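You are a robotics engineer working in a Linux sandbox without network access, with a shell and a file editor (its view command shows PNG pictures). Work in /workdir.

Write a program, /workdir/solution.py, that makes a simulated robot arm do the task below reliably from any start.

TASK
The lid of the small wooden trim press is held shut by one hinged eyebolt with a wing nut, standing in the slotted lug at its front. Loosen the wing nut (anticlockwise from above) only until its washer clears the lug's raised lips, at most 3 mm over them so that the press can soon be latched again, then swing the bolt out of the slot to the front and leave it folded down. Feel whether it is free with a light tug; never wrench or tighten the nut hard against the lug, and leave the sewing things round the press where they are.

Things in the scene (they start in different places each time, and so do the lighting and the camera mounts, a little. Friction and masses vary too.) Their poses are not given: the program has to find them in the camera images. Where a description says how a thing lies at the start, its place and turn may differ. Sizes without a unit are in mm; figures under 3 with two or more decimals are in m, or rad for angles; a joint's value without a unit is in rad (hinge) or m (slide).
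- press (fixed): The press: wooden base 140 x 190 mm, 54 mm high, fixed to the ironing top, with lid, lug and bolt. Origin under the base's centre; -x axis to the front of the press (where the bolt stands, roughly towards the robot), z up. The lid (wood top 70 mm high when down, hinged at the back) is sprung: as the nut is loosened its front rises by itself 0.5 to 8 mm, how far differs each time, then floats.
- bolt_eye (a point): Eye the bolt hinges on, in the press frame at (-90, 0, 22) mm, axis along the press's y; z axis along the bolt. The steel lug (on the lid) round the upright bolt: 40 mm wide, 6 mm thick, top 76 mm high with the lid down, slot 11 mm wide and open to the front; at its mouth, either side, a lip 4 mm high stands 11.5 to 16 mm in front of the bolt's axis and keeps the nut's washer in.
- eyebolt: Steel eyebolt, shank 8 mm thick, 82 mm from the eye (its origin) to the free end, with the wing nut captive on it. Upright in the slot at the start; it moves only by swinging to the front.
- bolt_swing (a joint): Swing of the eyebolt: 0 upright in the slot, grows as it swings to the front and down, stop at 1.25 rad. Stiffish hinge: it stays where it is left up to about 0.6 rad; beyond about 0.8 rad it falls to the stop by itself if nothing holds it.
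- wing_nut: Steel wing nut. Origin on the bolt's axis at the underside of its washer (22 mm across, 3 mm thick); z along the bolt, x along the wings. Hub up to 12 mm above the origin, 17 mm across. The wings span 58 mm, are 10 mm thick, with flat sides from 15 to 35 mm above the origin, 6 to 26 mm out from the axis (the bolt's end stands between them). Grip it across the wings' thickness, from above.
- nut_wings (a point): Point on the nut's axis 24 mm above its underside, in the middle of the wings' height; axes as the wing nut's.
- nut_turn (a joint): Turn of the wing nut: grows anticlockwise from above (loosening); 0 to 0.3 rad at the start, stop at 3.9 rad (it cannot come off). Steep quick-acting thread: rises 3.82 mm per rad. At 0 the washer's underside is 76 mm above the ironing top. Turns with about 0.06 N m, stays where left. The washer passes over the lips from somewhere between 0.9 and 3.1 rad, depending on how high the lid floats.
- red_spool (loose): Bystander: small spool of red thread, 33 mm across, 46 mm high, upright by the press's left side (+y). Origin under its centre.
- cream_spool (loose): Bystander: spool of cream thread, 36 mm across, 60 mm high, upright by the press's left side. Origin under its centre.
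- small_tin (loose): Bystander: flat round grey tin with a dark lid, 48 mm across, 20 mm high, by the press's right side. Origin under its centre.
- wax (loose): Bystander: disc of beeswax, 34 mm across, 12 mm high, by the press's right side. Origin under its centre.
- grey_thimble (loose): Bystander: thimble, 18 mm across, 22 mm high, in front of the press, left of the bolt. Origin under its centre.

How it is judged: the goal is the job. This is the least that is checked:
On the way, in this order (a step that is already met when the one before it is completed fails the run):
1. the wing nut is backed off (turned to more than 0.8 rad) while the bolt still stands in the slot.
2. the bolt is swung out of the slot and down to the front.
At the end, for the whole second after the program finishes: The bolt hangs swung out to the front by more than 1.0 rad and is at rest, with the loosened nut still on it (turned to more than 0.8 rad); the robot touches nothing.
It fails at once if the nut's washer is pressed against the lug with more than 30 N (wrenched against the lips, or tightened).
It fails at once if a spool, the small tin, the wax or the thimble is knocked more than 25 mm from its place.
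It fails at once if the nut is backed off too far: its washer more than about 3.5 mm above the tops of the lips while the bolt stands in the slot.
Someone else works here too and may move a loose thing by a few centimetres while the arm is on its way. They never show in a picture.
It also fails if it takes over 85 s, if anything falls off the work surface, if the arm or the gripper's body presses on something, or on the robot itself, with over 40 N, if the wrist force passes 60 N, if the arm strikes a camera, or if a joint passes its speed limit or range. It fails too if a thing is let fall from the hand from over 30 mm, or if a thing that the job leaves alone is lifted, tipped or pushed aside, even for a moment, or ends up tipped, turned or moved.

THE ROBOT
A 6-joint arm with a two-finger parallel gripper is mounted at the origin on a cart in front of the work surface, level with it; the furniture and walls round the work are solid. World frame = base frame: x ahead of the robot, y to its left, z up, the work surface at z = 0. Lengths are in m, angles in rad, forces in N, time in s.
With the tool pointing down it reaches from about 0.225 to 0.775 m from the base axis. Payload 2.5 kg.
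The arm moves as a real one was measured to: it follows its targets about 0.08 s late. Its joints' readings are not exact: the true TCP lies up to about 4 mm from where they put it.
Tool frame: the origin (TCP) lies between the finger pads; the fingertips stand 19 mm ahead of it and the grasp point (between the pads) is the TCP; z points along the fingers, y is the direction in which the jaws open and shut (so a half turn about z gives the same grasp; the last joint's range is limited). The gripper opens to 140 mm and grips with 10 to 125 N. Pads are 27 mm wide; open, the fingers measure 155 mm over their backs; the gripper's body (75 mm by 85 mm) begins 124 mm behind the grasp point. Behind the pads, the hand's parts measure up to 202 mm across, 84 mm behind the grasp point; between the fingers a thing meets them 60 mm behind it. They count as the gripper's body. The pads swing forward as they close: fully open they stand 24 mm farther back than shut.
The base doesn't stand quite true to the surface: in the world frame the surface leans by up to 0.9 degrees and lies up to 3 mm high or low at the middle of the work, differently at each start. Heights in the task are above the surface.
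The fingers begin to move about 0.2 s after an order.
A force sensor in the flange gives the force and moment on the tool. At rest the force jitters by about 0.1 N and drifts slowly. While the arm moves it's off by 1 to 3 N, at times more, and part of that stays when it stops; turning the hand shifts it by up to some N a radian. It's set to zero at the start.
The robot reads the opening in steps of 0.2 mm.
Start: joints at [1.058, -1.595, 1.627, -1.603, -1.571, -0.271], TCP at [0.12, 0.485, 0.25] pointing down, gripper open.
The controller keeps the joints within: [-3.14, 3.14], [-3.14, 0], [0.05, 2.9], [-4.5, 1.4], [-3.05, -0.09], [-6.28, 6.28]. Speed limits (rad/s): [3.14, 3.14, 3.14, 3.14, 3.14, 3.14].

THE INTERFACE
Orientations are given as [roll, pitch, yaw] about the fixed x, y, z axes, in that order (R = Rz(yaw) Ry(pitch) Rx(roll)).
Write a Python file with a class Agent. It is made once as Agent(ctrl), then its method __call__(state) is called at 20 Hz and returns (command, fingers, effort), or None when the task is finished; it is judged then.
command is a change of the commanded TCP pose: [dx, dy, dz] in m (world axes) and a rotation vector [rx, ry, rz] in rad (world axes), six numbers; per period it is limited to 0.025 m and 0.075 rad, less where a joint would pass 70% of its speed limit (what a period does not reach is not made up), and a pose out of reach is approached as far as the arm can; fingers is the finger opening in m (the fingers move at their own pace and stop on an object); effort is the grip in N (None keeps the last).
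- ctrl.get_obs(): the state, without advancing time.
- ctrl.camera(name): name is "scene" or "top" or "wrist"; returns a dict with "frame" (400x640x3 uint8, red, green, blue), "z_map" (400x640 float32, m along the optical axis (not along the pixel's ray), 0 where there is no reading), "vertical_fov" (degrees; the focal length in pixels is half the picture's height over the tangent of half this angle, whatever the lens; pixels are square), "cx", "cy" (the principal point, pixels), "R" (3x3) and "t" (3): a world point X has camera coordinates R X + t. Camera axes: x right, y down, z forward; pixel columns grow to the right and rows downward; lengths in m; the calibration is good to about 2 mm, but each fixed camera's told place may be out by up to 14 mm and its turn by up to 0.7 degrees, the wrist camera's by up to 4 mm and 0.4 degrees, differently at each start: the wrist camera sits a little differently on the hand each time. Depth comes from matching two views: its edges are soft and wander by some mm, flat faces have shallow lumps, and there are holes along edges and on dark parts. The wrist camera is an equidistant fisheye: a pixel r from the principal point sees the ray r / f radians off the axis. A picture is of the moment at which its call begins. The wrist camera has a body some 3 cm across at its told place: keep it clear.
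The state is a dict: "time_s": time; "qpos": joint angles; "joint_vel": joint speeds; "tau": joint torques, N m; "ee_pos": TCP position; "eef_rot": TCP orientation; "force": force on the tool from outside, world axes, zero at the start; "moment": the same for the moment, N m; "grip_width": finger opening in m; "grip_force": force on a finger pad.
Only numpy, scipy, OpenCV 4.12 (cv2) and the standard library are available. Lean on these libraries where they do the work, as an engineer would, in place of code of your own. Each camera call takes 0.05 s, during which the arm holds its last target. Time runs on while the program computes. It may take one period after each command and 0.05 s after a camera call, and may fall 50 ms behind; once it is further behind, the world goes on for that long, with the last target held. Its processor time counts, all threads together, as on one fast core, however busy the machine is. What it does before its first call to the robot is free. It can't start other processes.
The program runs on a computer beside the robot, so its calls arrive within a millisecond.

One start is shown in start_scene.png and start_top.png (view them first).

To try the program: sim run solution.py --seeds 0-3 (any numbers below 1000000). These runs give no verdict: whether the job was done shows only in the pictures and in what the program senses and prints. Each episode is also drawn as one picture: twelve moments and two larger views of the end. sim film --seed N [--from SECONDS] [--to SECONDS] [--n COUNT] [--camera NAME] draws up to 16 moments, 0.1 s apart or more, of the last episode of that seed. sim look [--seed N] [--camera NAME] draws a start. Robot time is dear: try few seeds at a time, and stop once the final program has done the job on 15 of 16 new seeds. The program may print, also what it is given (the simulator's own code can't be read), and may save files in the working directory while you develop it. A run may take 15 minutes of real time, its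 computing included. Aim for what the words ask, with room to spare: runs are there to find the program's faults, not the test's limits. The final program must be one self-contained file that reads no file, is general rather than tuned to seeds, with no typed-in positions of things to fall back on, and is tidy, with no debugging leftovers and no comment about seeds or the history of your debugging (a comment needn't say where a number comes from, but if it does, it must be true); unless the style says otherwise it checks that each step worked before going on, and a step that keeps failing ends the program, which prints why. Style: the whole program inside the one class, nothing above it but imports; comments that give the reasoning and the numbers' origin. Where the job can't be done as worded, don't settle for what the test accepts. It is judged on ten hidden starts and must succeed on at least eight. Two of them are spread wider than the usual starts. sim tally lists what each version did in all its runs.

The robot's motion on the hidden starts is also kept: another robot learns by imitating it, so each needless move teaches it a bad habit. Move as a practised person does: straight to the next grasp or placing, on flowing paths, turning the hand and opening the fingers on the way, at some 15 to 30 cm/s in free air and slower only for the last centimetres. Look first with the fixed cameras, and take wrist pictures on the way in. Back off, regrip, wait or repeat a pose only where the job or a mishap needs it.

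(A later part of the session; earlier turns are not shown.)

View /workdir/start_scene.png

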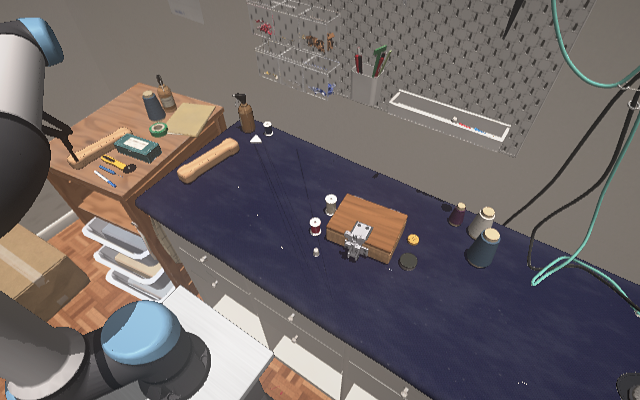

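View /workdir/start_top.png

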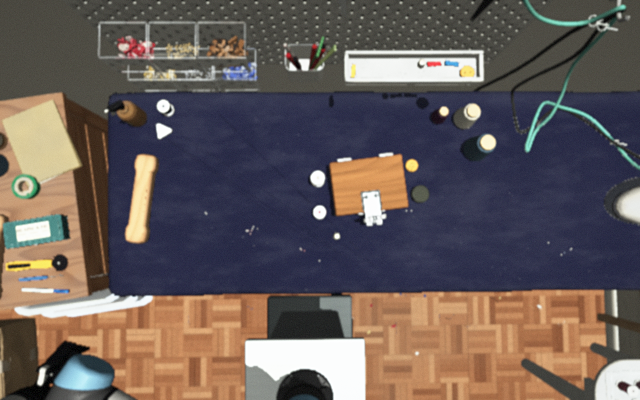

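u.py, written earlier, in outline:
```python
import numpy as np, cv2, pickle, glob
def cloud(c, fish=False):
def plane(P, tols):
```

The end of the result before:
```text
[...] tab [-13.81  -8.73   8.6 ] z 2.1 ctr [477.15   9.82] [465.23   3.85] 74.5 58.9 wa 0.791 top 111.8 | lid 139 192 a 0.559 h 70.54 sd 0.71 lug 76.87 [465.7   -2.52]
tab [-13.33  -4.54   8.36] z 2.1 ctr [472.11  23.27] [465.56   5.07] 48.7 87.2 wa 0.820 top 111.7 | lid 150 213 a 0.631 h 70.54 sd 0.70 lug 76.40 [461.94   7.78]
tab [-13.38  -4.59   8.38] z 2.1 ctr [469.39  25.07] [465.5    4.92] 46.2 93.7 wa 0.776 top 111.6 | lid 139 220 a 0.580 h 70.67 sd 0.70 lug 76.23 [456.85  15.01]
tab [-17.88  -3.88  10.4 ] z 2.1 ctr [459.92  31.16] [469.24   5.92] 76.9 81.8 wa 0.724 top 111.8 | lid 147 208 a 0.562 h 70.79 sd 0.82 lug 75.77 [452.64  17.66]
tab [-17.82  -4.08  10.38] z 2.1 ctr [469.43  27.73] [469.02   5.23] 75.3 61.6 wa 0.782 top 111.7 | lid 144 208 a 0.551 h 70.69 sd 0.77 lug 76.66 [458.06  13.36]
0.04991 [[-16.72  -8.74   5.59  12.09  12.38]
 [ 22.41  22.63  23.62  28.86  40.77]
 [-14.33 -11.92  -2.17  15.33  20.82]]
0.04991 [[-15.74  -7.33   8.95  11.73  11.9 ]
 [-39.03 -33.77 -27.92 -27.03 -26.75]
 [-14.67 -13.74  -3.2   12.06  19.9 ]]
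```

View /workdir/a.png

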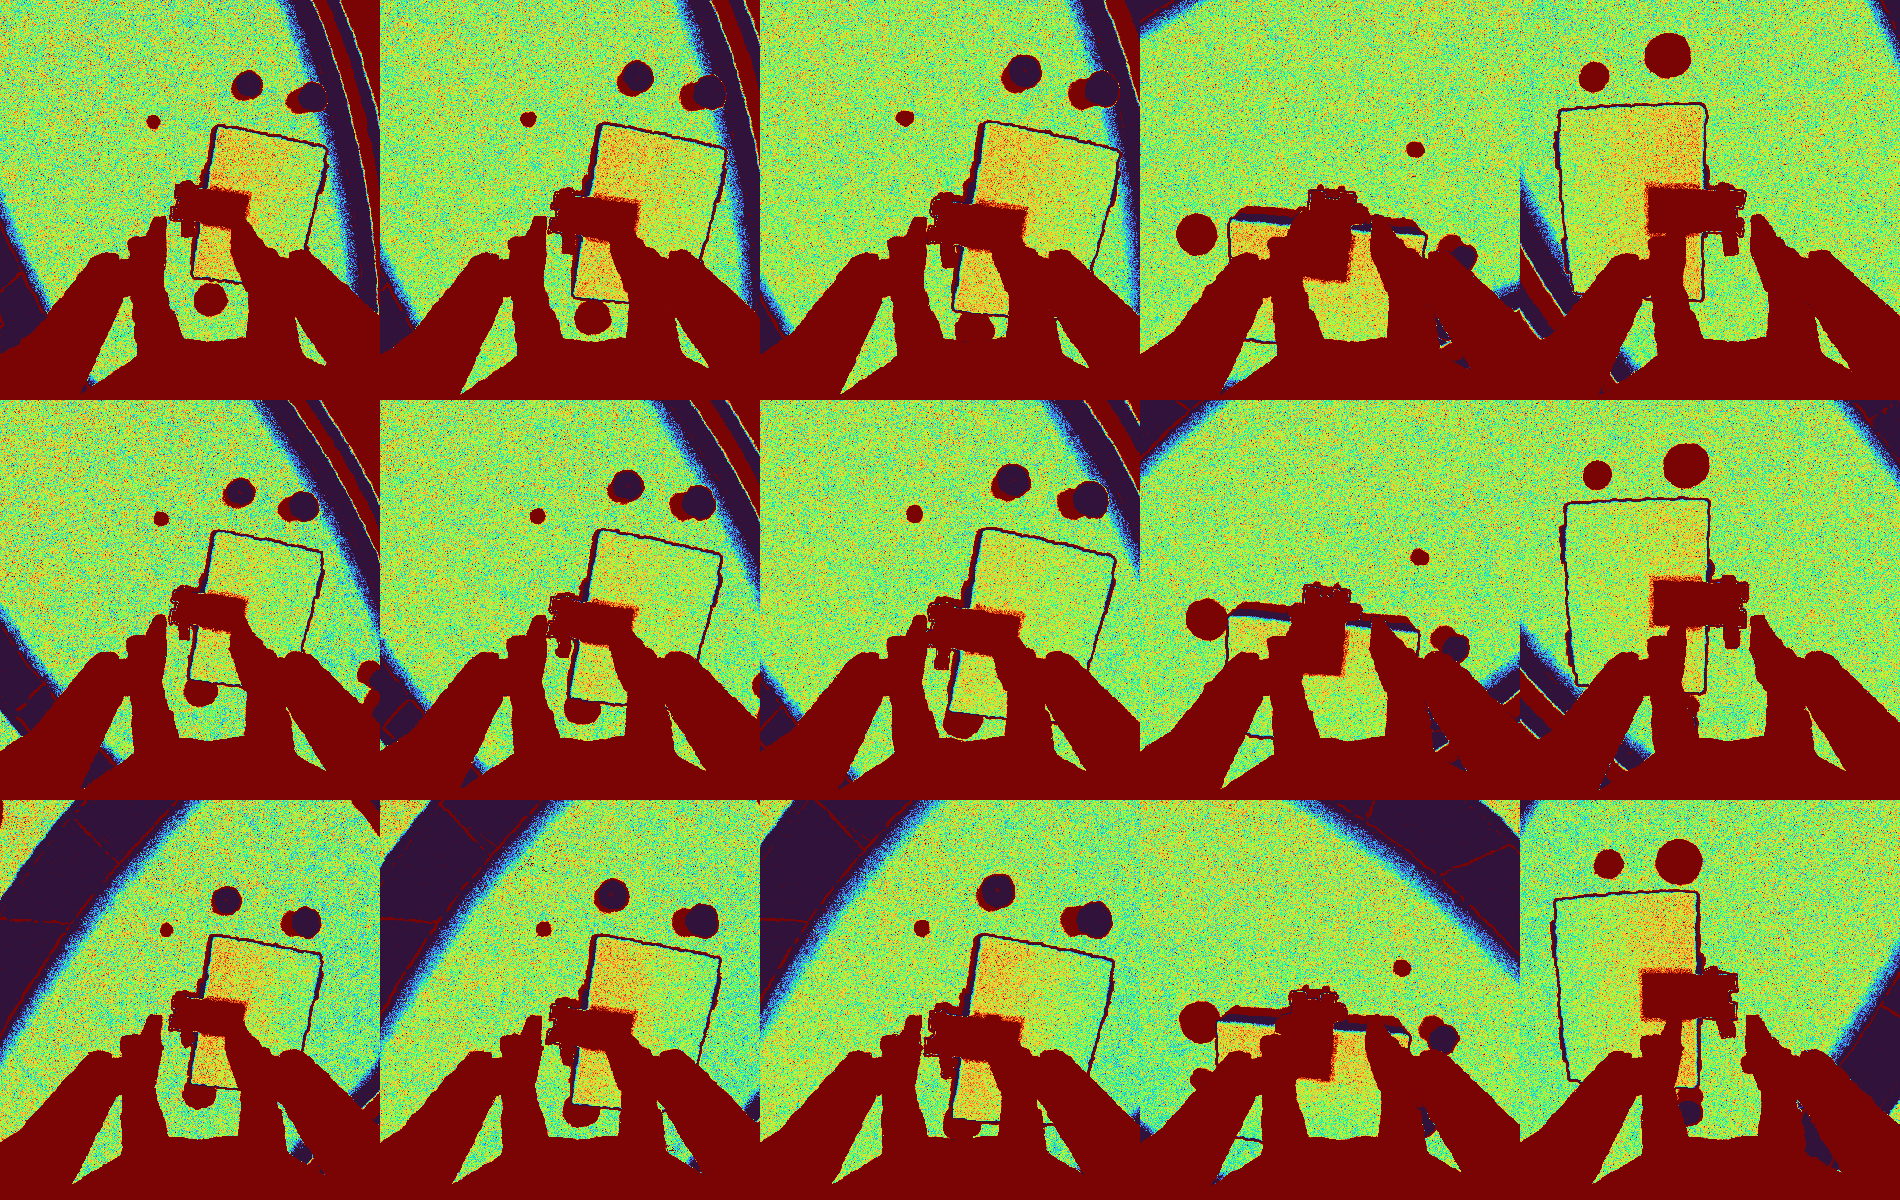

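```bash
cd /workdir; cat > t.py <<'E'
from u import *
from scipy.spatial.transform import Rotation as Ro
np.set_printoptions(precision=2,suppress=True,linewidth=200)
prof=np.zeros((500,800),'u1')
for fn in sorted(glob.glob('d/p1*')):
    e,a,out=pickle.load(open(fn,'rb')); print(fn); A=[];B=[]
    for c1,c2,st in out:
      for c in (c1,c2):
        PP,ok=cloud(c,True)
        Rt=Ro.from_euler('xyz',st['eef_rot']).as_matrix()
        TT=(PP-st['ee_pos'])@Rt
        hand=ok&(TT[...,2]<.022); T=TT[hand]
        ok&=cv2.dilate(hand.astype('u1'),np.ones((7,7),'u1'))==0
        P=PP[ok]
        near=np.hypot(*(P[:,:2]-e).T)
        pl=plane(P[(near<.17)&(abs(P[:,2])<.02)],(.01,.004,.002))
        H=PP[...,2]-PP[...,:2]@pl[:2]-pl[2]
        def big(m,k):
            m=cv2.morphologyEx(cv2.morphologyEx(m.astype('u1'),cv2.MORPH_CLOSE,np.ones((3,3),'u1')),cv2.MORPH_OPEN,np.ones((k,k),'u1'))
            n,lab,s,_=cv2.connectedComponentsWithStats(m); return lab==1+s[1:,4].argmax()
        N=np.linalg.norm(PP[...,:2]-e,axis=2)
        m=ok&(N<.055)&(H>.097)&(H<.116); W=PP[m&big(m,3)]; hw=H[m&big(m,3)]
        v=np.linalg.svd(W[:,:2]-W[:,:2].mean(0),full_matrices=0)[2][0]
        wa=(np.arctan2(v[1],v[0])-a)%np.pi+a; v=np.array([np.cos(wa),np.sin(wa)])
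        s=(W[:,:2]-W[:,:2].mean(0))@v; lo,hi=np.percentile(s,[2,98]); ctr=W[:,:2].mean(0)+v*(lo+hi)/2
        prof[(500-(hw-.076)*1e4).astype(int),(400+(s-(lo+hi)/2)*1e4).astype(int)]=255
        Q=(PP[...,:2]-ctr)@np.array([[np.cos(a),-np.sin(a)],[np.sin(a),np.cos(a)]])
        m=ok&(abs(H-.07)<.004)&(Q[...,0]>0)&(Q[...,0]<.18)&(abs(Q[...,1])<.115)&(abs(Q[...,1])>.03)
        L=m&(cv2.morphologyEx(m.astype('u1'),cv2.MORPH_OPEN,np.ones((5,5),'u1'))>0)
        c2_,(l1,l2),la=cv2.minAreaRect((PP[L][:,:2]*1000).astype('f4')); la=(np.radians(la)-a+np.pi/4)%(np.pi/2)-np.pi/4+a
        ys=[];xs=[]
        for sg in(1,-1):
            k=(abs(T[:,2])<.012)&(abs(sg*T[:,1]-.025)<.008)&(abs(T[:,0])<.006); y=np.median(T[k,1]); ys.append(y)
            k=(abs(T[:,2])<.012)&(abs(sg*(T[:,1]-y)-.004)<.002)&(T[:,0]>.004); xs.append(np.median(T[k,0]))
        lc=np.array(c2_)-90*np.array([np.cos(la),np.sin(la)])
        print(ctr*1e3,len(W),'span %.1f wa %.3f | lid %.0f %.0f a %.3f'%((hi-lo)*1e3,wa-np.pi/2,l1,l2,la),lc,'pad y %.2f gap %.1f'%(np.mean(ys)*1e3,(ys[0]-ys[1])*1e3),np.array(xs)*1e3)
        A.append(np.c_[np.eye(2),Rt[:2,:2]]);B.append(ctr*1e3)
    print('true centre, tool offset',np.linalg.lstsq(np.vstack(A[4:]),np.hstack(B[4:]),rcond=None)[0])
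cv2.imwrite('a.png',prof)
E
python3 t.py
```

View /workdir/a.png

```text
d/p1_-0.465.pkl
[578.85 -22.48] 449 span 52.1 wa -0.277 | lid 187 141 a -0.471 [578.04 -23.11] pad y 1.55 gap 50.8 [11.52 11.18]
[578.7  -22.32] 456 span 52.3 wa -0.294 | lid 187 140 a -0.466 [577.58 -23.12] pad y 1.66 gap 50.4 [11.17 10.96]
[578.71 -23.07] 631 span 53.8 wa -0.292 | lid 189 140 a -0.473 [577.77 -23.04] pad y 1.49 gap 50.5 [11.41 10.96]
[579.21 -21.82] 614 span 51.9 wa -0.285 | lid 189 141 a -0.470 [578.18 -23.09] pad y 1.59 gap 50.6 [11.42 10.94]
[579.08 -21.94] 769 span 53.9 wa -0.284 | lid 189 141 a -0.473 [578.3  -22.92] pad y 1.45 gap 50.7 [11.2  10.96]
[579.12 -21.94] 744 span 53.3 wa -0.285 | lid 189 141 a -0.469 [578.19 -22.81] pad y 1.39 gap 50.4 [11.31 11.05]
[581.52 -14.98] 754 span 43.1 wa -0.281 | lid 188 140 a -0.471 [580.33 -19.64] pad y 1.56 gap 50.5 [11.35 10.85]
[581.48 -15.14] 765 span 43.5 wa -0.268 | lid 189 140 a -0.468 [579.89 -19.33] pad y 1.56 gap 50.4 [11.27 11.04]
[577.86 -18.43] 734 span 53.4 wa -0.278 | lid 187 141 a -0.471 [577.08 -17.56] pad y 1.48 gap 50.3 [11.46 11.16]
[577.83 -18.49] 760 span 53.2 wa -0.292 | lid 189 139 a -0.480 [577.74 -16.24] pad y 1.46 gap 50.6 [11.12 10.73]
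true centre, tool offset [578.69 -19.14  -1.28   2.39]
d/p1_-0.733.pkl
[559.79 -99.48] 381 span 50.4 wa -0.639 | lid 188 139 a -0.746 [558.37 -99.71] pad y 1.25 gap 50.2 [10.62 10.52]
[559.52 -99.52] 382 span 50.4 wa -0.648 | lid 189 139 a -0.746 [ 557.89 -100.23] pad y 1.30 gap 50.2 [10.65 10.56]
[559.68 -99.29] 559 span 52.2 wa -0.642 | lid 189 140 a -0.749 [558.26 -99.52] pad y 1.24 gap 50.0 [10.86 10.63]
[559.61 -99.31] 555 span 51.8 wa -0.640 | lid 188 141 a -0.745 [559.04 -99.62] pad y 1.22 gap 50.2 [10.72 10.55]
[559.44 -99.03] 708 span 53.5 wa -0.649 | lid 188 140 a -0.744 [558.54 -99.22] pad y 1.36 gap 49.9 [10.64 10.82]
[559.71 -98.67] 711 span 52.8 wa -0.655 | lid 188 141 a -0.740 [558.59 -99.31] pad y 1.38 gap 50.0 [10.51 10.7 ]
[561.38 -95.83] 763 span 52.8 wa -0.674 | lid 186 139 a -0.699 [557.89 -95.47] pad y 1.27 gap 49.8 [10.41 10.56]
[561.08 -96.18] 744 span 53.7 wa -0.675 | lid 187 139 a -0.741 [561.14 -94.98] pad y 1.22 gap 49.8 [10.78 10.88]
[559.14 -94.54] 780 span 53.0 wa -0.651 | lid 187 139 a -0.751 [558.49 -93.07] pad y 1.34 gap 50.2 [10.36 10.62]
[558.99 -94.66] 782 span 53.4 wa -0.652 | lid 186 139 a -0.746 [558.07 -93.52] pad y 1.33 gap 49.8 [10.54 10.36]
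true centre, tool offset [559.15 -96.63  -1.45   1.58]
d/p1_0.550.pkl
[465.43   0.29] 417 span 51.7 wa 0.848 | lid 139 187 a 0.560 [464.65  -1.12] pad y -2.28 gap 50.3 [12.05 11.76]
[465.18   0.3 ] 408 span 51.7 wa 0.851 | lid 139 187 a 0.555 [464.41  -1.26] pad y -2.31 gap 49.9 [11.89 11.81]
[465.14   1.17] 580 span 51.6 wa 0.849 | lid 139 187 a 0.561 [464.91  -0.7 ] pad y -2.35 gap 50.1 [11.92 11.59]
[465.51   0.87] 570 span 52.2 wa 0.845 | lid 140 187 a 0.559 [464.81  -0.57] pad y -2.23 gap 50.1 [12.09 11.48]
[465.5    1.32] 703 span 52.5 wa 0.849 | lid 140 188 a 0.564 [465.23  -0.94] pad y -2.31 gap 50.0 [11.94 11.65]
[465.78   1.16] 699 span 53.7 wa 0.837 | lid 140 189 a 0.560 [465.34  -0.83] pad y -2.48 gap 50.2 [11.92 11.43]
[460.4   8.6] 514 span 32.3 wa 0.874 | lid 140 186 a 0.569 [468.14   0.22] pad y -2.33 gap 50.1 [11.84 11.29]
[460.51   8.58] 517 span 32.3 wa 0.864 | lid 139 187 a 0.580 [466.95  -0.09] pad y -2.27 gap 50.1 [12.   11.54]
[468.78   4.43] 787 span 51.7 wa 0.859 | lid 139 187 a 0.557 [466.16   4.51] pad y -2.27 gap 49.9 [12.11 11.61]
[468.8    4.39] 781 span 51.6 wa 0.850 | lid 139 188 a 0.554 [465.91   4.66] pad y -2.30 gap 50.1 [12.06 11.49]
true centre, tool offset [465.11   4.68   0.22   0.37]
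```

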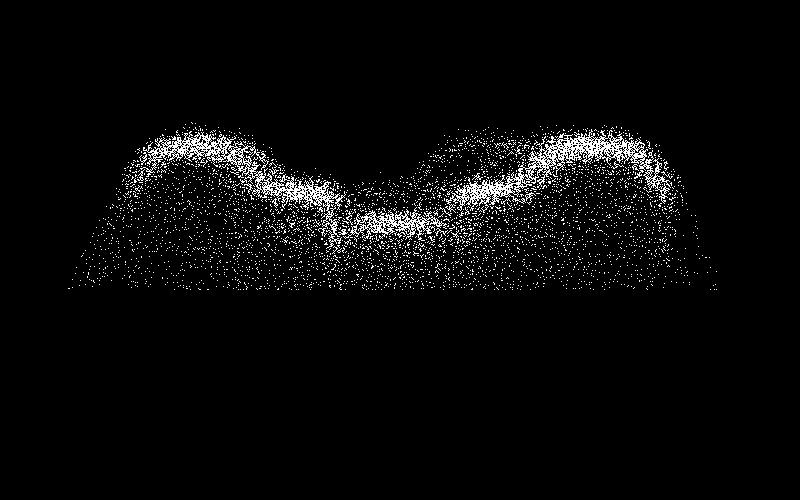

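```bash
cd /workdir; cat > solution.py <<'E'
import cv2
import numpy as np
from scipy.spatial.transform import Rotation


class Agent:
    """Unlatches the trim press: loosens the wing nut and folds the eyebolt down.

    1. A fixed camera finds the press; wrist pictures on the way in refine it.
    2. The hand grips the wings and screws the nut up. The wrist camera measures
       how far the lid follows, which says at what turn the washer clears the lips.
    3. A light tug feels whether it is free and, if so, runs on into the swing.
    4. Following the bolt all the way would take the wrist into the robot's base.
       So the jaws open once it is out of the slot, and the rear finger lays it down.

    The job is one generator that yields a command per period. The press frame
    used here has its origin in the bolt's eye, -x to the front and z up.
    """

    DT = 0.05

    # Sizes from the task's description (m, rad).
    EYE_HEIGHT = 0.022
    EYE_TO_CENTRE = 0.090
    EYE_TO_HINGE = 0.160        # the lid hinges at the back: 90 + 140 / 2 mm
    LID_HEIGHT = 0.070
    LIP_HEIGHT = 0.004
    LIP_AHEAD = 0.014           # the lips stand 11.5 to 16 mm before the bolt
    NUT_SEAT = 0.054            # eye to washer at turn 0: 76 - 22 mm
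    PITCH = 0.00382
    FINGERTIP = 0.019
    PAD_HALF = 0.0135

    # Choices.
    CLEARANCE = 0.0018          # washer over the lips; 0 to 3 mm is asked for, and
                                # the washer's front dips as it swings across them
    MAX_CLEARANCE = 0.0027      # further tugs never go beyond this
    MAX_TURN = 3.8              # short of the nut's stop at 3.9
    TIPS_OVER_WASHER = 0.018    # on the wings' flats, 6 mm clear of the hub
    LOOK_OPENING = 0.060        # the wrist camera sees the nut between the jaws
    GRIP = 20.0                 # 0.06 N m needs only some 2 N at the pads' edges
    TUG_FORCE = 6.0             # twice the moving sensor's error, a fifth of the limit
    OUT_OF_SLOT = 0.40          # shank past the lips; it stays put up to 0.6
    LAID_DOWN = 1.12            # well past tipping (0.8), short of the stop (1.25)

    class Failed(Exception):
        """A step did not work; the message says why."""

    def __init__(self, ctrl):
        self.ctrl = ctrl
        self.rays = {}
        self.state = None
        self.pos = self.rot = self.opening = None   # as commanded
        self.eye = self.frame = None                # the press frame in the world
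        self.turn = None                            # the nut's turn
        self.swing = 0.0                            # the bolt's swing
        self.job = self.run()

    def __call__(self, state):
        self.state = state
        return next(self.job, None)

    # ------------------------------------------------------------------ the job

    def run(self):
        self.pos = np.array(self.state["ee_pos"])
        self.rot = Rotation.from_euler("xyz", self.state["eef_rot"])
        try:
            self.find_press()
            yield from self.approach()
            yield from self.grip()
            yield from self.unlatch()
            yield from self.fold_down()
            print(f"Done: nut at {self.turn:.2f} rad, bolt seen at {self.swing:.2f} rad.")
        except self.Failed as why:
            print(f"Stopped: {why}.")
            if self.opening == 0.0:
                yield from self.open_jaws(0.03, 0.025)
                yield from self.lift()

    def approach(self):
        """One curve from the start down on to the wings, corrected on the way."""
        start, start_rot = self.pos, self.rot
        goal, goal_rot = self.hold_pose(self.turn, 0.0)
        # Cubic Bezier: level across the table, upright for the last centimetres.
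        u = np.linspace(0, 1, 400)[:, None]
        above = np.r_[goal[:2], max(start[2], goal[2] + 0.13)]
        path = (1 - u) ** 3 * start + 3 * u * (1 - u) * above + u ** 3 * goal
        along = np.r_[0, np.cumsum(np.linalg.norm(np.diff(path, axis=0), axis=1))]
        swivel = (goal_rot * start_rot.inv()).as_rotvec()

        looks = [0.11, 0.075, 0.05]     # way left; the tips reach the wings at 0.017
        sightings = []
        aim, shift = np.zeros(6), np.zeros(6)
        left, speed = along[-1], 0.0
        self.opening = self.LOOK_OPENING
        while left > 0:
            if looks and left <= looks[0]:
                looks.pop(0)
                self.sight_nut(sightings)
                if not looks:
                    if not sightings:
                        raise self.Failed("the wrist camera does not find the wing nut")
                    self.opening = 0.03
            # Up to 28 cm/s, easing off to 3 cm/s at the wings.
            speed = min(speed + 0.7 * self.DT, 0.28, 0.03 + 1.6 * left)
            left = max(left - speed * self.DT, 0.0)
            gone = along[-1] - left
            # Corrections pass two lags in series, so that the path has no kink.
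            pos, rot = self.hold_pose(self.turn, 0.0)
            aim += 0.4 * (np.r_[pos - goal, (rot * goal_rot.inv()).as_rotvec()] - aim)
            shift += 0.4 * (aim - shift)
            turned = Rotation.from_rotvec(swivel * self.ease(gone / (along[-1] - 0.11)))
            yield self.command(shift[:3] + [np.interp(gone, along, c) for c in path.T],
                               Rotation.from_rotvec(shift[3:]) * turned * start_rot)

    def grip(self):
        """Shuts the jaws and checks that they hold the 10 mm thick wings."""
        self.opening = 0.0
        for _ in range(40):
            yield self.command(*self.hold_pose(self.turn, 0.0))
            if self.holding() and self.state["grip_force"] > 0.6 * self.GRIP:
                return
        raise self.Failed(f"the jaws shut to {self.state['grip_width'] * 1000:.0f} mm, "
                          "not on the wings")

    def unlatch(self):
        """Loosens and tugs; if the lips still hold, loosens a little more."""
        for clearance in np.linspace(self.CLEARANCE, self.MAX_CLEARANCE, 3):
            yield from self.loosen(clearance)
            if (yield from self.tug_and_swing()):
                return
        raise self.Failed("the bolt is still caught with the nut as loose as it may be")

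    def loosen(self, clearance):
        """Screws the nut up until its washer is `clearance` over the lips.

        The lid only rises, so each picture gives a turn that is safe to head
        for. While the lid still follows the nut, that goal lies 1.5 rad ahead:
        a picture shortly before reaching it keeps the turn going in one sweep.
        """
        goal, speed, floating = self.turn, 0.0, False
        while not floating or self.turn < goal:
            if not floating and goal - self.turn < 0.45:
                rise = self.lid_rise()
                goal = min((rise + self.LIP_HEIGHT + clearance) / self.PITCH, self.MAX_TURN)
                floating = self.turn * self.PITCH - rise > 0.0015
            togo = max(goal - self.turn, 0.0)
            speed = min(speed + 4.0 * self.DT, 1.2, np.sqrt(2 * 2.5 * togo))
            self.turn = max(self.turn, min(self.turn + speed * self.DT, goal))
            yield self.command(*self.hold_pose(self.turn, 0.0))
            if not self.holding():
                raise self.Failed("the wings slipped in the jaws while turning")

    def tug_and_swing(self):
        """Draws the bolt to the front; returns whether it came out of the slot."""
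        # Turning shifts the force reading, so take a new zero once the arm,
        # which is 0.08 s late, has come to rest.
        for _ in range(3):
            yield self.command(self.pos, self.rot)
        zero = self.tool_force()
        speed = 0.0
        while self.swing < self.OUT_OF_SLOT:
            # A caught washer meets the lips after 2 mm (0.035 rad): creep well
            # past that point before gathering speed.
            top = 0.12 if self.swing < 0.08 else 0.6
            speed = min(speed + 1.5 * self.DT, top,
                        np.sqrt(2 * 1.5 * (self.OUT_OF_SLOT - self.swing)))
            self.swing = min(self.swing + speed * self.DT, self.OUT_OF_SLOT)
            yield self.command(*self.hold_pose(self.turn, self.swing))
            back = self.nut_axes(-np.pi / 2, self.swing).apply([1, 0, 0])
            if self.rot.apply(self.tool_force() - zero) @ back > self.TUG_FORCE:
                for u in self.phases(0.3 + 2 * self.swing):
                    yield self.command(*self.hold_pose(self.turn, self.swing * self.ease(1 - u)))
                self.swing = 0.0
                return False
        return True

    def fold_down(self):
        """Lays the bolt down, lifts the hand off and checks that the bolt lies."""
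        for _ in range(3):
            yield from self.stroke()
            yield from self.lift()
            self.swing = self.bolt_swing()
            if self.swing > 1.05:
                return
        raise self.Failed(f"the bolt stays at {self.swing:.2f} rad and will not fold down")

    def stroke(self):
        """Opens the jaws, brings one finger behind the nut and strokes it down.

        The hinge gives way to far less force than would turn the nut, so it
        does not matter where on the wings the finger bears.
        """
        # How far the wings (29 mm long, 5 mm half thick) reach back from the
        # bolt within the width of a pad.
        skew = abs(np.pi - self.turn)
        sin, cos = np.sin(skew), abs(np.cos(skew))
        reach = min(0.029 * sin + 0.005 * cos, (self.PAD_HALF * sin + 0.005) / cos)
        # Room to swivel round the wings, and for them to pass the front finger.
        half = max(reach + 0.008, 0.025)
        yield from self.open_jaws(2 * half, 0.025)

        # The path is that of the rear pad's edge, on an arc round the eye that
        # meets the wings half-way up.
        radius = self.NUT_SEAT + self.PITCH * self.turn + 0.024
        start_pos, start_rot = self.pos, self.rot
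        behind = self.hold_pose(np.pi, self.swing)[1]
        swivel = (behind.inv() * start_rot).as_rotvec()
        offset = start_pos - self.eye - self.nut_axes(0, self.swing).apply([0, 0, radius + self.FINGERTIP])
        ready = max(0.4, 1.1 * np.linalg.norm(swivel), np.linalg.norm(offset) / 0.08)
        lead, push = ready - 0.35, 1.3
        for u in self.phases(lead + push):
            t = u * (lead + push)
            a, b = 1 - self.ease(t / ready), self.ease((t - lead) / push)
            swing = self.swing + b * (self.LAID_DOWN - self.swing)
            back = half + b * (reach - half)
            edge = self.eye + self.nut_axes(-np.pi / 2, swing).apply([back, 0, radius])
            lean = self.swing * (1 - b)         # the hand comes upright meanwhile
            pos = edge + self.nut_axes(-np.pi / 2, lean).apply([-half, 0, self.FINGERTIP])
            yield self.command(pos + a * offset,
                               self.hold_pose(np.pi, lean)[1] * Rotation.from_rotvec(a * swivel))

    def open_jaws(self, opening, enough):
        self.opening = opening
        for _ in range(40):
            if self.state["grip_width"] > enough:
                return
            yield self.command(self.pos, self.rot)

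    def lift(self):
        start = self.pos
        for u in self.phases(0.7):
            yield self.command(start + [0, 0, 0.08 * self.ease(u)], self.rot)

    # ------------------------------------------------------- motion and touch

    def nut_axes(self, turn, swing):
        """The nut's orientation; at turn 0 its wings lie along the press's y."""
        return self.frame * Rotation.from_euler("zy", [np.pi / 2 + turn, -swing])

    def hold_pose(self, turn, swing):
        """The TCP pose that holds the wings at this turn and swing."""
        axes = self.nut_axes(turn, swing)
        radius = self.NUT_SEAT + self.PITCH * turn + self.TIPS_OVER_WASHER + self.FINGERTIP
        return self.eye + axes.apply([0, 0, radius]), axes * Rotation.from_euler("x", np.pi)

    def command(self, pos, rot):
        change = np.r_[pos - self.pos, (rot * self.rot.inv()).as_rotvec()]
        self.pos, self.rot = pos, rot
        return change, self.opening, self.GRIP

    def phases(self, seconds):
        return np.linspace(0, 1, round(seconds / self.DT) + 1)[1:]

    @staticmethod
    def ease(u):
        u = np.clip(u, 0, 1)
        return u * u * (3 - 2 * u)

    def holding(self):
        return 0.007 < self.state["grip_width"] < 0.013

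    def tool_force(self):
        """The force in tool axes, as the sensor's offset turns with the hand."""
        return Rotation.from_euler("xyz", self.state["eef_rot"]).inv().apply(self.state["force"])

    # ------------------------------------------------------------------ sight

    def find_press(self):
        """First estimate of the press frame, from the first fixed camera to see it."""
        cell, corner = 0.004, np.array([0.2, -0.6])
        for name in ("top", "scene"):
            points, valid = self.picture(name)
            points = points[valid]
            points = points[np.all((points > [*corner, -0.04]) & (points < [1.0, 0.6, 0.15]), axis=1)]
            table = self.fit_plane(points[points[:, 2] < 0.035][::10], (0.02, 0.01, 0.005))
            height = self.height_over(table, points)
            # Seen from above, the lid is the only broad face at its height: an
            # opening with a 76 mm disc removes spools, bottles and the lug.
            level = points[(height > 0.058) & (height < 0.085), :2]
            cells = tuple(((level - corner) / cell).astype(int).T)
            plan = np.zeros((201, 301), np.uint8)
            plan[cells] = 1
            plan = cv2.morphologyEx(plan, cv2.MORPH_CLOSE, np.ones((3, 3), np.uint8))
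            plan = cv2.morphologyEx(plan, cv2.MORPH_OPEN,
                                    cv2.getStructuringElement(cv2.MORPH_ELLIPSE, (19, 19)))
            count, labels = cv2.connectedComponents(plan)
            tall = points[(height > 0.092) & (height < 0.125), :2]
            for label in range(1, count):
                lid = self.fit_lid(level[labels[cells] == label], 0.03)
                if lid is None:
                    continue
                bolt, yaw = lid
                wings = tall[np.linalg.norm(tall - bolt, axis=1) < 0.045]
                if len(wings) >= 15:
                    self.eye = np.r_[wings.mean(axis=0), self.EYE_HEIGHT]
                    self.frame = Rotation.from_euler("z", yaw)
                    self.turn = 0.15            # the middle of its starting range
                    return
        raise self.Failed("neither fixed camera finds the press")

    def sight_nut(self, sightings):
        """Refines the press frame and the nut's turn with one wrist picture."""
        points, height, clear, table, hand = self.wrist_picture()
        local = (points - self.eye) @ self.frame.as_matrix()
        x, y = local[..., 0], np.abs(local[..., 1])
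        face = clear & (np.abs(height - self.LID_HEIGHT) < 0.004)
        face &= (x > -0.02) & (x < 0.2) & (y < 0.13)
        # The tops of the two wings: above the bolt's end (104 mm), up to 112 mm.
        ears = points[self.solid(clear & (np.hypot(x, y) < 0.06)
                                 & (height > 0.1) & (height < 0.116), 3) & (height > 0.106)]
        if len(ears) < 80:
            return
        middle = ears.mean(axis=0)
        along = np.linalg.eigh(np.cov(ears[:, :2].T))[1][:, 1]
        low, high = np.percentile((ears - middle)[:, :2] @ along, [3, 97])
        middle[:2] += along * (low + high) / 2
        # The lid's outline, leaving out the strip that carries the lug.
        side = np.abs((points - middle) @ self.frame.apply([0, 1, 0]))
        lid = self.fit_lid(points[self.solid(face & (side > 0.03), 5)][:, :2], 0.012)
        offset = self.camera_offset(hand)
        if lid is None or offset is None or not 0.044 < high - low < 0.058:
            return
        yaw = lid[1]
        turn = (np.arctan2(along[1], along[0]) - yaw) % np.pi - np.pi / 2
        up = np.array([-table[0], -table[1], 1.0])
        eye = middle - offset - up * (self.height_over(table, middle) - self.EYE_HEIGHT)
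        sightings.append(np.r_[eye, yaw, table[1], -table[0], turn])
        # Later pictures are nearer and count for more.
        mean = np.average(sightings, axis=0, weights=np.arange(len(sightings)) + 1)
        self.eye, self.frame, self.turn = mean[:3], Rotation.from_euler("zxy", mean[3:6]), mean[6]

    def camera_offset(self, hand):
        """How far off the wrist camera sees the pads, whose true place is known."""
        x, y, _ = hand[np.abs(hand[:, 2]) < 0.012].T
        seen = []
        for side in (1, -1):
            inner = y[(np.abs(side * y - self.state["grip_width"] / 2) < 0.008) & (np.abs(x) < 0.006)]
            if len(inner) < 5:
                return None
            flank = x[(np.abs(side * (y - np.median(inner)) - 0.004) < 0.002) & (x > 0.004)]
            if len(flank) < 5:
                return None
            seen.append([np.median(flank) - 0.012, np.median(inner), 0.0])
        return self.rot.apply(np.mean(seen, axis=0))

    def lid_rise(self):
        """How far the lips have risen, from the slope of the lid's top."""
        for _ in range(3):
            points, height, clear, _, _ = self.wrist_picture()
            local = (points - self.eye) @ self.frame.as_matrix()
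            x, y = local[..., 0], np.abs(local[..., 1])
            # Bare wood on the lid's front half, away from its edges and the lug.
            wood = clear & (x > 0.027) & (x < 0.1) & (y > 0.032) & (y < 0.087)
            wood &= (height > 0.066) & (height < 0.082)
            if wood.sum() >= 60:
                lever = (self.EYE_TO_HINGE + self.LIP_AHEAD) / (self.EYE_TO_HINGE - x[wood])
                return float(np.median((height[wood] - self.LID_HEIGHT) * lever))
        raise self.Failed("the wrist camera cannot see how high the lid stands")

    def bolt_swing(self):
        """The swing at which shank, hub and wings account for most depth points."""
        points, height, clear, _, _ = self.wrist_picture()
        points = points[clear & (height > 0.026)] - self.eye
        x, y, _ = self.frame.inv().apply(points).T
        points = points[(x < -0.022) & (x > -0.12) & (np.abs(y) < 0.035)]
        seat = self.NUT_SEAT + self.PITCH * self.turn
        swings, counts = np.linspace(0.2, 1.3, 45), []
        for swing in swings:
            x, y, z = (self.nut_axes(self.turn, swing).inv().apply(points) - [0, 0, seat]).T
            wings = (np.abs(x) < 0.03) & (np.abs(y) < 0.007) & (z > 0.01) & (z < 0.037)
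            core = (np.hypot(x, y) < np.where(z < 0, 0.006, 0.012)) & (z < 0.015)
            counts.append(np.sum(wings | core))
        if max(counts) < 60:
            raise self.Failed("the wrist camera does not see the bolt in front of the press")
        # Only the upper side is seen, so of the swings that fit well take the last.
        return float(swings[np.array(counts) > 0.9 * max(counts)][-1])

    def picture(self, name):
        """The world point of every pixel, and which pixels have a reading."""
        cam = self.ctrl.camera(name)
        depth = cam["z_map"]
        if name not in self.rays:
            rows, cols = depth.shape
            focal = rows / 2 / np.tan(np.radians(cam["vertical_fov"]) / 2)
            u, v = np.meshgrid((np.arange(cols) - cam["cx"]) / focal,
                               (np.arange(rows) - cam["cy"]) / focal)
            if name == "wrist":                 # equidistant fisheye
                angle = np.maximum(np.hypot(u, v), 1e-9)
                u, v = np.array([u, v]) * np.tan(angle) / angle
            self.rays[name] = np.dstack([u, v, np.ones_like(u)]).astype(np.float32)
        to_world = np.c_[cam["R"].T, -cam["R"].T @ cam["t"]]
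        return cv2.transform(self.rays[name] * depth[..., None], to_world), depth > 0

    def wrist_picture(self):
        """Points, their heights, the pixels clear of the hand, the table's plane
        and the hand's own points in tool axes."""
        points, valid = self.picture("wrist")
        points, valid = points[:, 110:530], valid[:, 110:530]   # the rim shows only the room
        axes = Rotation.from_euler("xyz", self.state["eef_rot"]).as_matrix()
        tool = cv2.transform(points, np.c_[axes.T, -axes.T @ self.state["ee_pos"]])
        hand = valid & (tool[..., 2] < self.FINGERTIP + 0.003)
        # Depth is smeared for a few pixels round the fingers.
        clear = valid & (cv2.dilate(hand.astype(np.uint8), np.ones((7, 7), np.uint8)) == 0)
        cloth = points[::3, ::3][clear[::3, ::3]]
        cloth = cloth[(np.abs(cloth[:, 2]) < 0.02)
                      & (np.linalg.norm(cloth[:, :2] - self.eye[:2], axis=1) < 0.2)]
        table = self.fit_plane(cloth, (0.01, 0.004, 0.002))
        return points, self.height_over(table, points), clear, table, tool[hand]

    def fit_plane(self, points, tolerances):
        """(a, b, c) of z = a x + b y + c, shedding outliers round by round."""
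        if len(points) < 100:
            raise self.Failed("the work surface is not in the picture")
        plane = np.array([0, 0, np.median(points[:, 2])])
        for tolerance in tolerances:
            near = points[np.abs(self.height_over(plane, points)) < tolerance]
            plane = np.linalg.lstsq(np.c_[near[:, :2], np.ones(len(near))], near[:, 2], rcond=None)[0]
        return plane

    def fit_lid(self, outline, tolerance):
        """The bolt's place and the press's yaw, if the points fill 140 x 190 mm."""
        if len(outline) < 200:
            return None
        centre, size, degrees = cv2.minAreaRect((outline * 1000).astype(np.float32))
        if np.abs(np.sort(size) / 1000 - [0.14, 0.19]).max() > tolerance:
            return None
        # The press's x runs along the short side, away from the robot.
        yaw = np.radians(degrees + (90 if size[0] > size[1] else 0))
        back = np.array([np.cos(yaw), np.sin(yaw)])
        back *= np.sign(back @ centre)
        return np.array(centre) / 1000 - self.EYE_TO_CENTRE * back, np.arctan2(back[1], back[0])

    @staticmethod
    def height_over(plane, points):
        return points[..., 2] - plane[0] * points[..., 0] - plane[1] * points[..., 1] - plane[2]

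    @staticmethod
    def solid(mask, size):
        """The mask without the thin fringes that soft depth edges put into it."""
        body = cv2.morphologyEx(mask.astype(np.uint8), cv2.MORPH_CLOSE, np.ones((3, 3), np.uint8))
        return mask & (cv2.morphologyEx(body, cv2.MORPH_OPEN, np.ones((size, size), np.uint8)) > 0)
E
cat > wrap.py <<'E'

import pickle, time
np.set_printoptions(precision=2,suppress=True,linewidth=200)
Base=Agent
class Cam:
    def __init__(s,c,a): s.c,s.a=c,a
    def camera(s,n):
        d=s.c.camera(n); s.a.pics.append((n,d,s.a.state)); return d
class Agent(Base):
    def __init__(s,c):
        s.pics=[];s.log=[]; Base.__init__(s,Cam(c,s))
    def __call__(s,st):
        t=time.process_time(); r=Base.__call__(s,st); t=time.process_time()-t
        g=s.job;n=''
        while g is not None and hasattr(g,'gi_code'): n=g.gi_code.co_name; g=g.gi_yieldfrom
        s.log.append((n,st,s.turn,s.swing,s.pos,t,r))
        if r is None:
            fn='d/r_%d.pkl'%(time.time_ns()//1000000%10**9); print(fn)
            pickle.dump((s.log,s.pics,s.eye,s.frame),open(fn,'wb'))
        return r
    def sight_nut(s,L):
        n=len(L); e=s.eye; Base.sight_nut(s,L)
        print('sight',(L[-1]*1e3).round(1) if len(L)>n else 'MISS', (s.eye-e)*1e3)
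    def lid_rise(s):
        r=Base.lid_rise(s); print('turn %.2f nut %.2f rise %.2f'%(s.turn,s.turn*3.82,r*1e3)); return r
E
cat > lg.py <<'E'
import sys,pickle,numpy as np
np.set_printoptions(precision=2,suppress=True,linewidth=200,floatmode='fixed')
log,pics,eye,F=pickle.load(open(sys.argv[1],'rb')); k=int(sys.argv[2])
for i,(n,st,tu,sw,p,t,r) in enumerate(log):
    if (i%k==0 and st['time_s']>3.7) or t>.02: print('%.2f %-9.9s tu %.2f sw %.3f w %.1f g %4.1f'%(st['time_s'],n,tu,sw,st['grip_width']*1e3,st['grip_force']),F.inv().apply(st['force']),F.inv().apply(st['moment']),(F.inv().apply(st['ee_pos']-eye)*1e3).round().astype(int),'cpu %.3f'%t if t>.02 else '')
E
cat solution.py wrap.py > dev.py; sim run dev.py --seeds 0-1
```

```text
seed 0: ran (12.35 s)
  peaks (forces smoothed over 0.04 s; joint_speed as a share of its limit): {'wrist_N': 14.11, 'joint_speed': 0.38}
  printed:
    sight [ 576.4  -20.9   25.7 -483.1    1.7    9.3  218.3] [-10.89  -2.22   3.74]
    sight [ 576.7  -20.9   25.8 -473.5    1.3    9.3  186.5] [ 0.17 -0.01  0.01]
    sight [ 576.7  -20.5   25.9 -473.1    0.8    9.2  184.1] [0.04 0.19 0.06]
    turn 0.19 nut 0.73 rise 0.97
    turn 1.36 nut 5.20 rise 5.40
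    turn 2.50 nut 9.55 rise 5.51
    Done: nut at 2.96 rad, bolt seen at 1.27 rad.
    d/r_215696857.pkl
seed 1: ran (17.45 s)
  peaks (forces smoothed over 0.04 s; joint_speed as a share of its limit): {'wrist_N': 19.7, 'joint_speed': 0.46}
  printed:
    sight [466.2   1.5  24.3 553.1  -8.6  12.6 304.6] [  5.2  -19.32   2.32]
    sight [465.1   2.2  24.1 556.3  -8.4  12.7 285.5] [-0.73  0.46 -0.14]
    sight [465.8   1.8  24.  559.4  -8.6  12.9 290.8] [ 0.19 -0.04 -0.09]
    turn 0.29 nut 1.11 rise 0.52
    turn 1.22 nut 4.67 rise 1.98
    Stopped: the bolt stays at 0.68 rad and will not fold down.
    d/r_215702850.pkl
seed 0 drawn, picture: /workdir/pics/film_11_0.png
seed 1 drawn, picture: /workdir/pics/film_11_1.png
2 run
```

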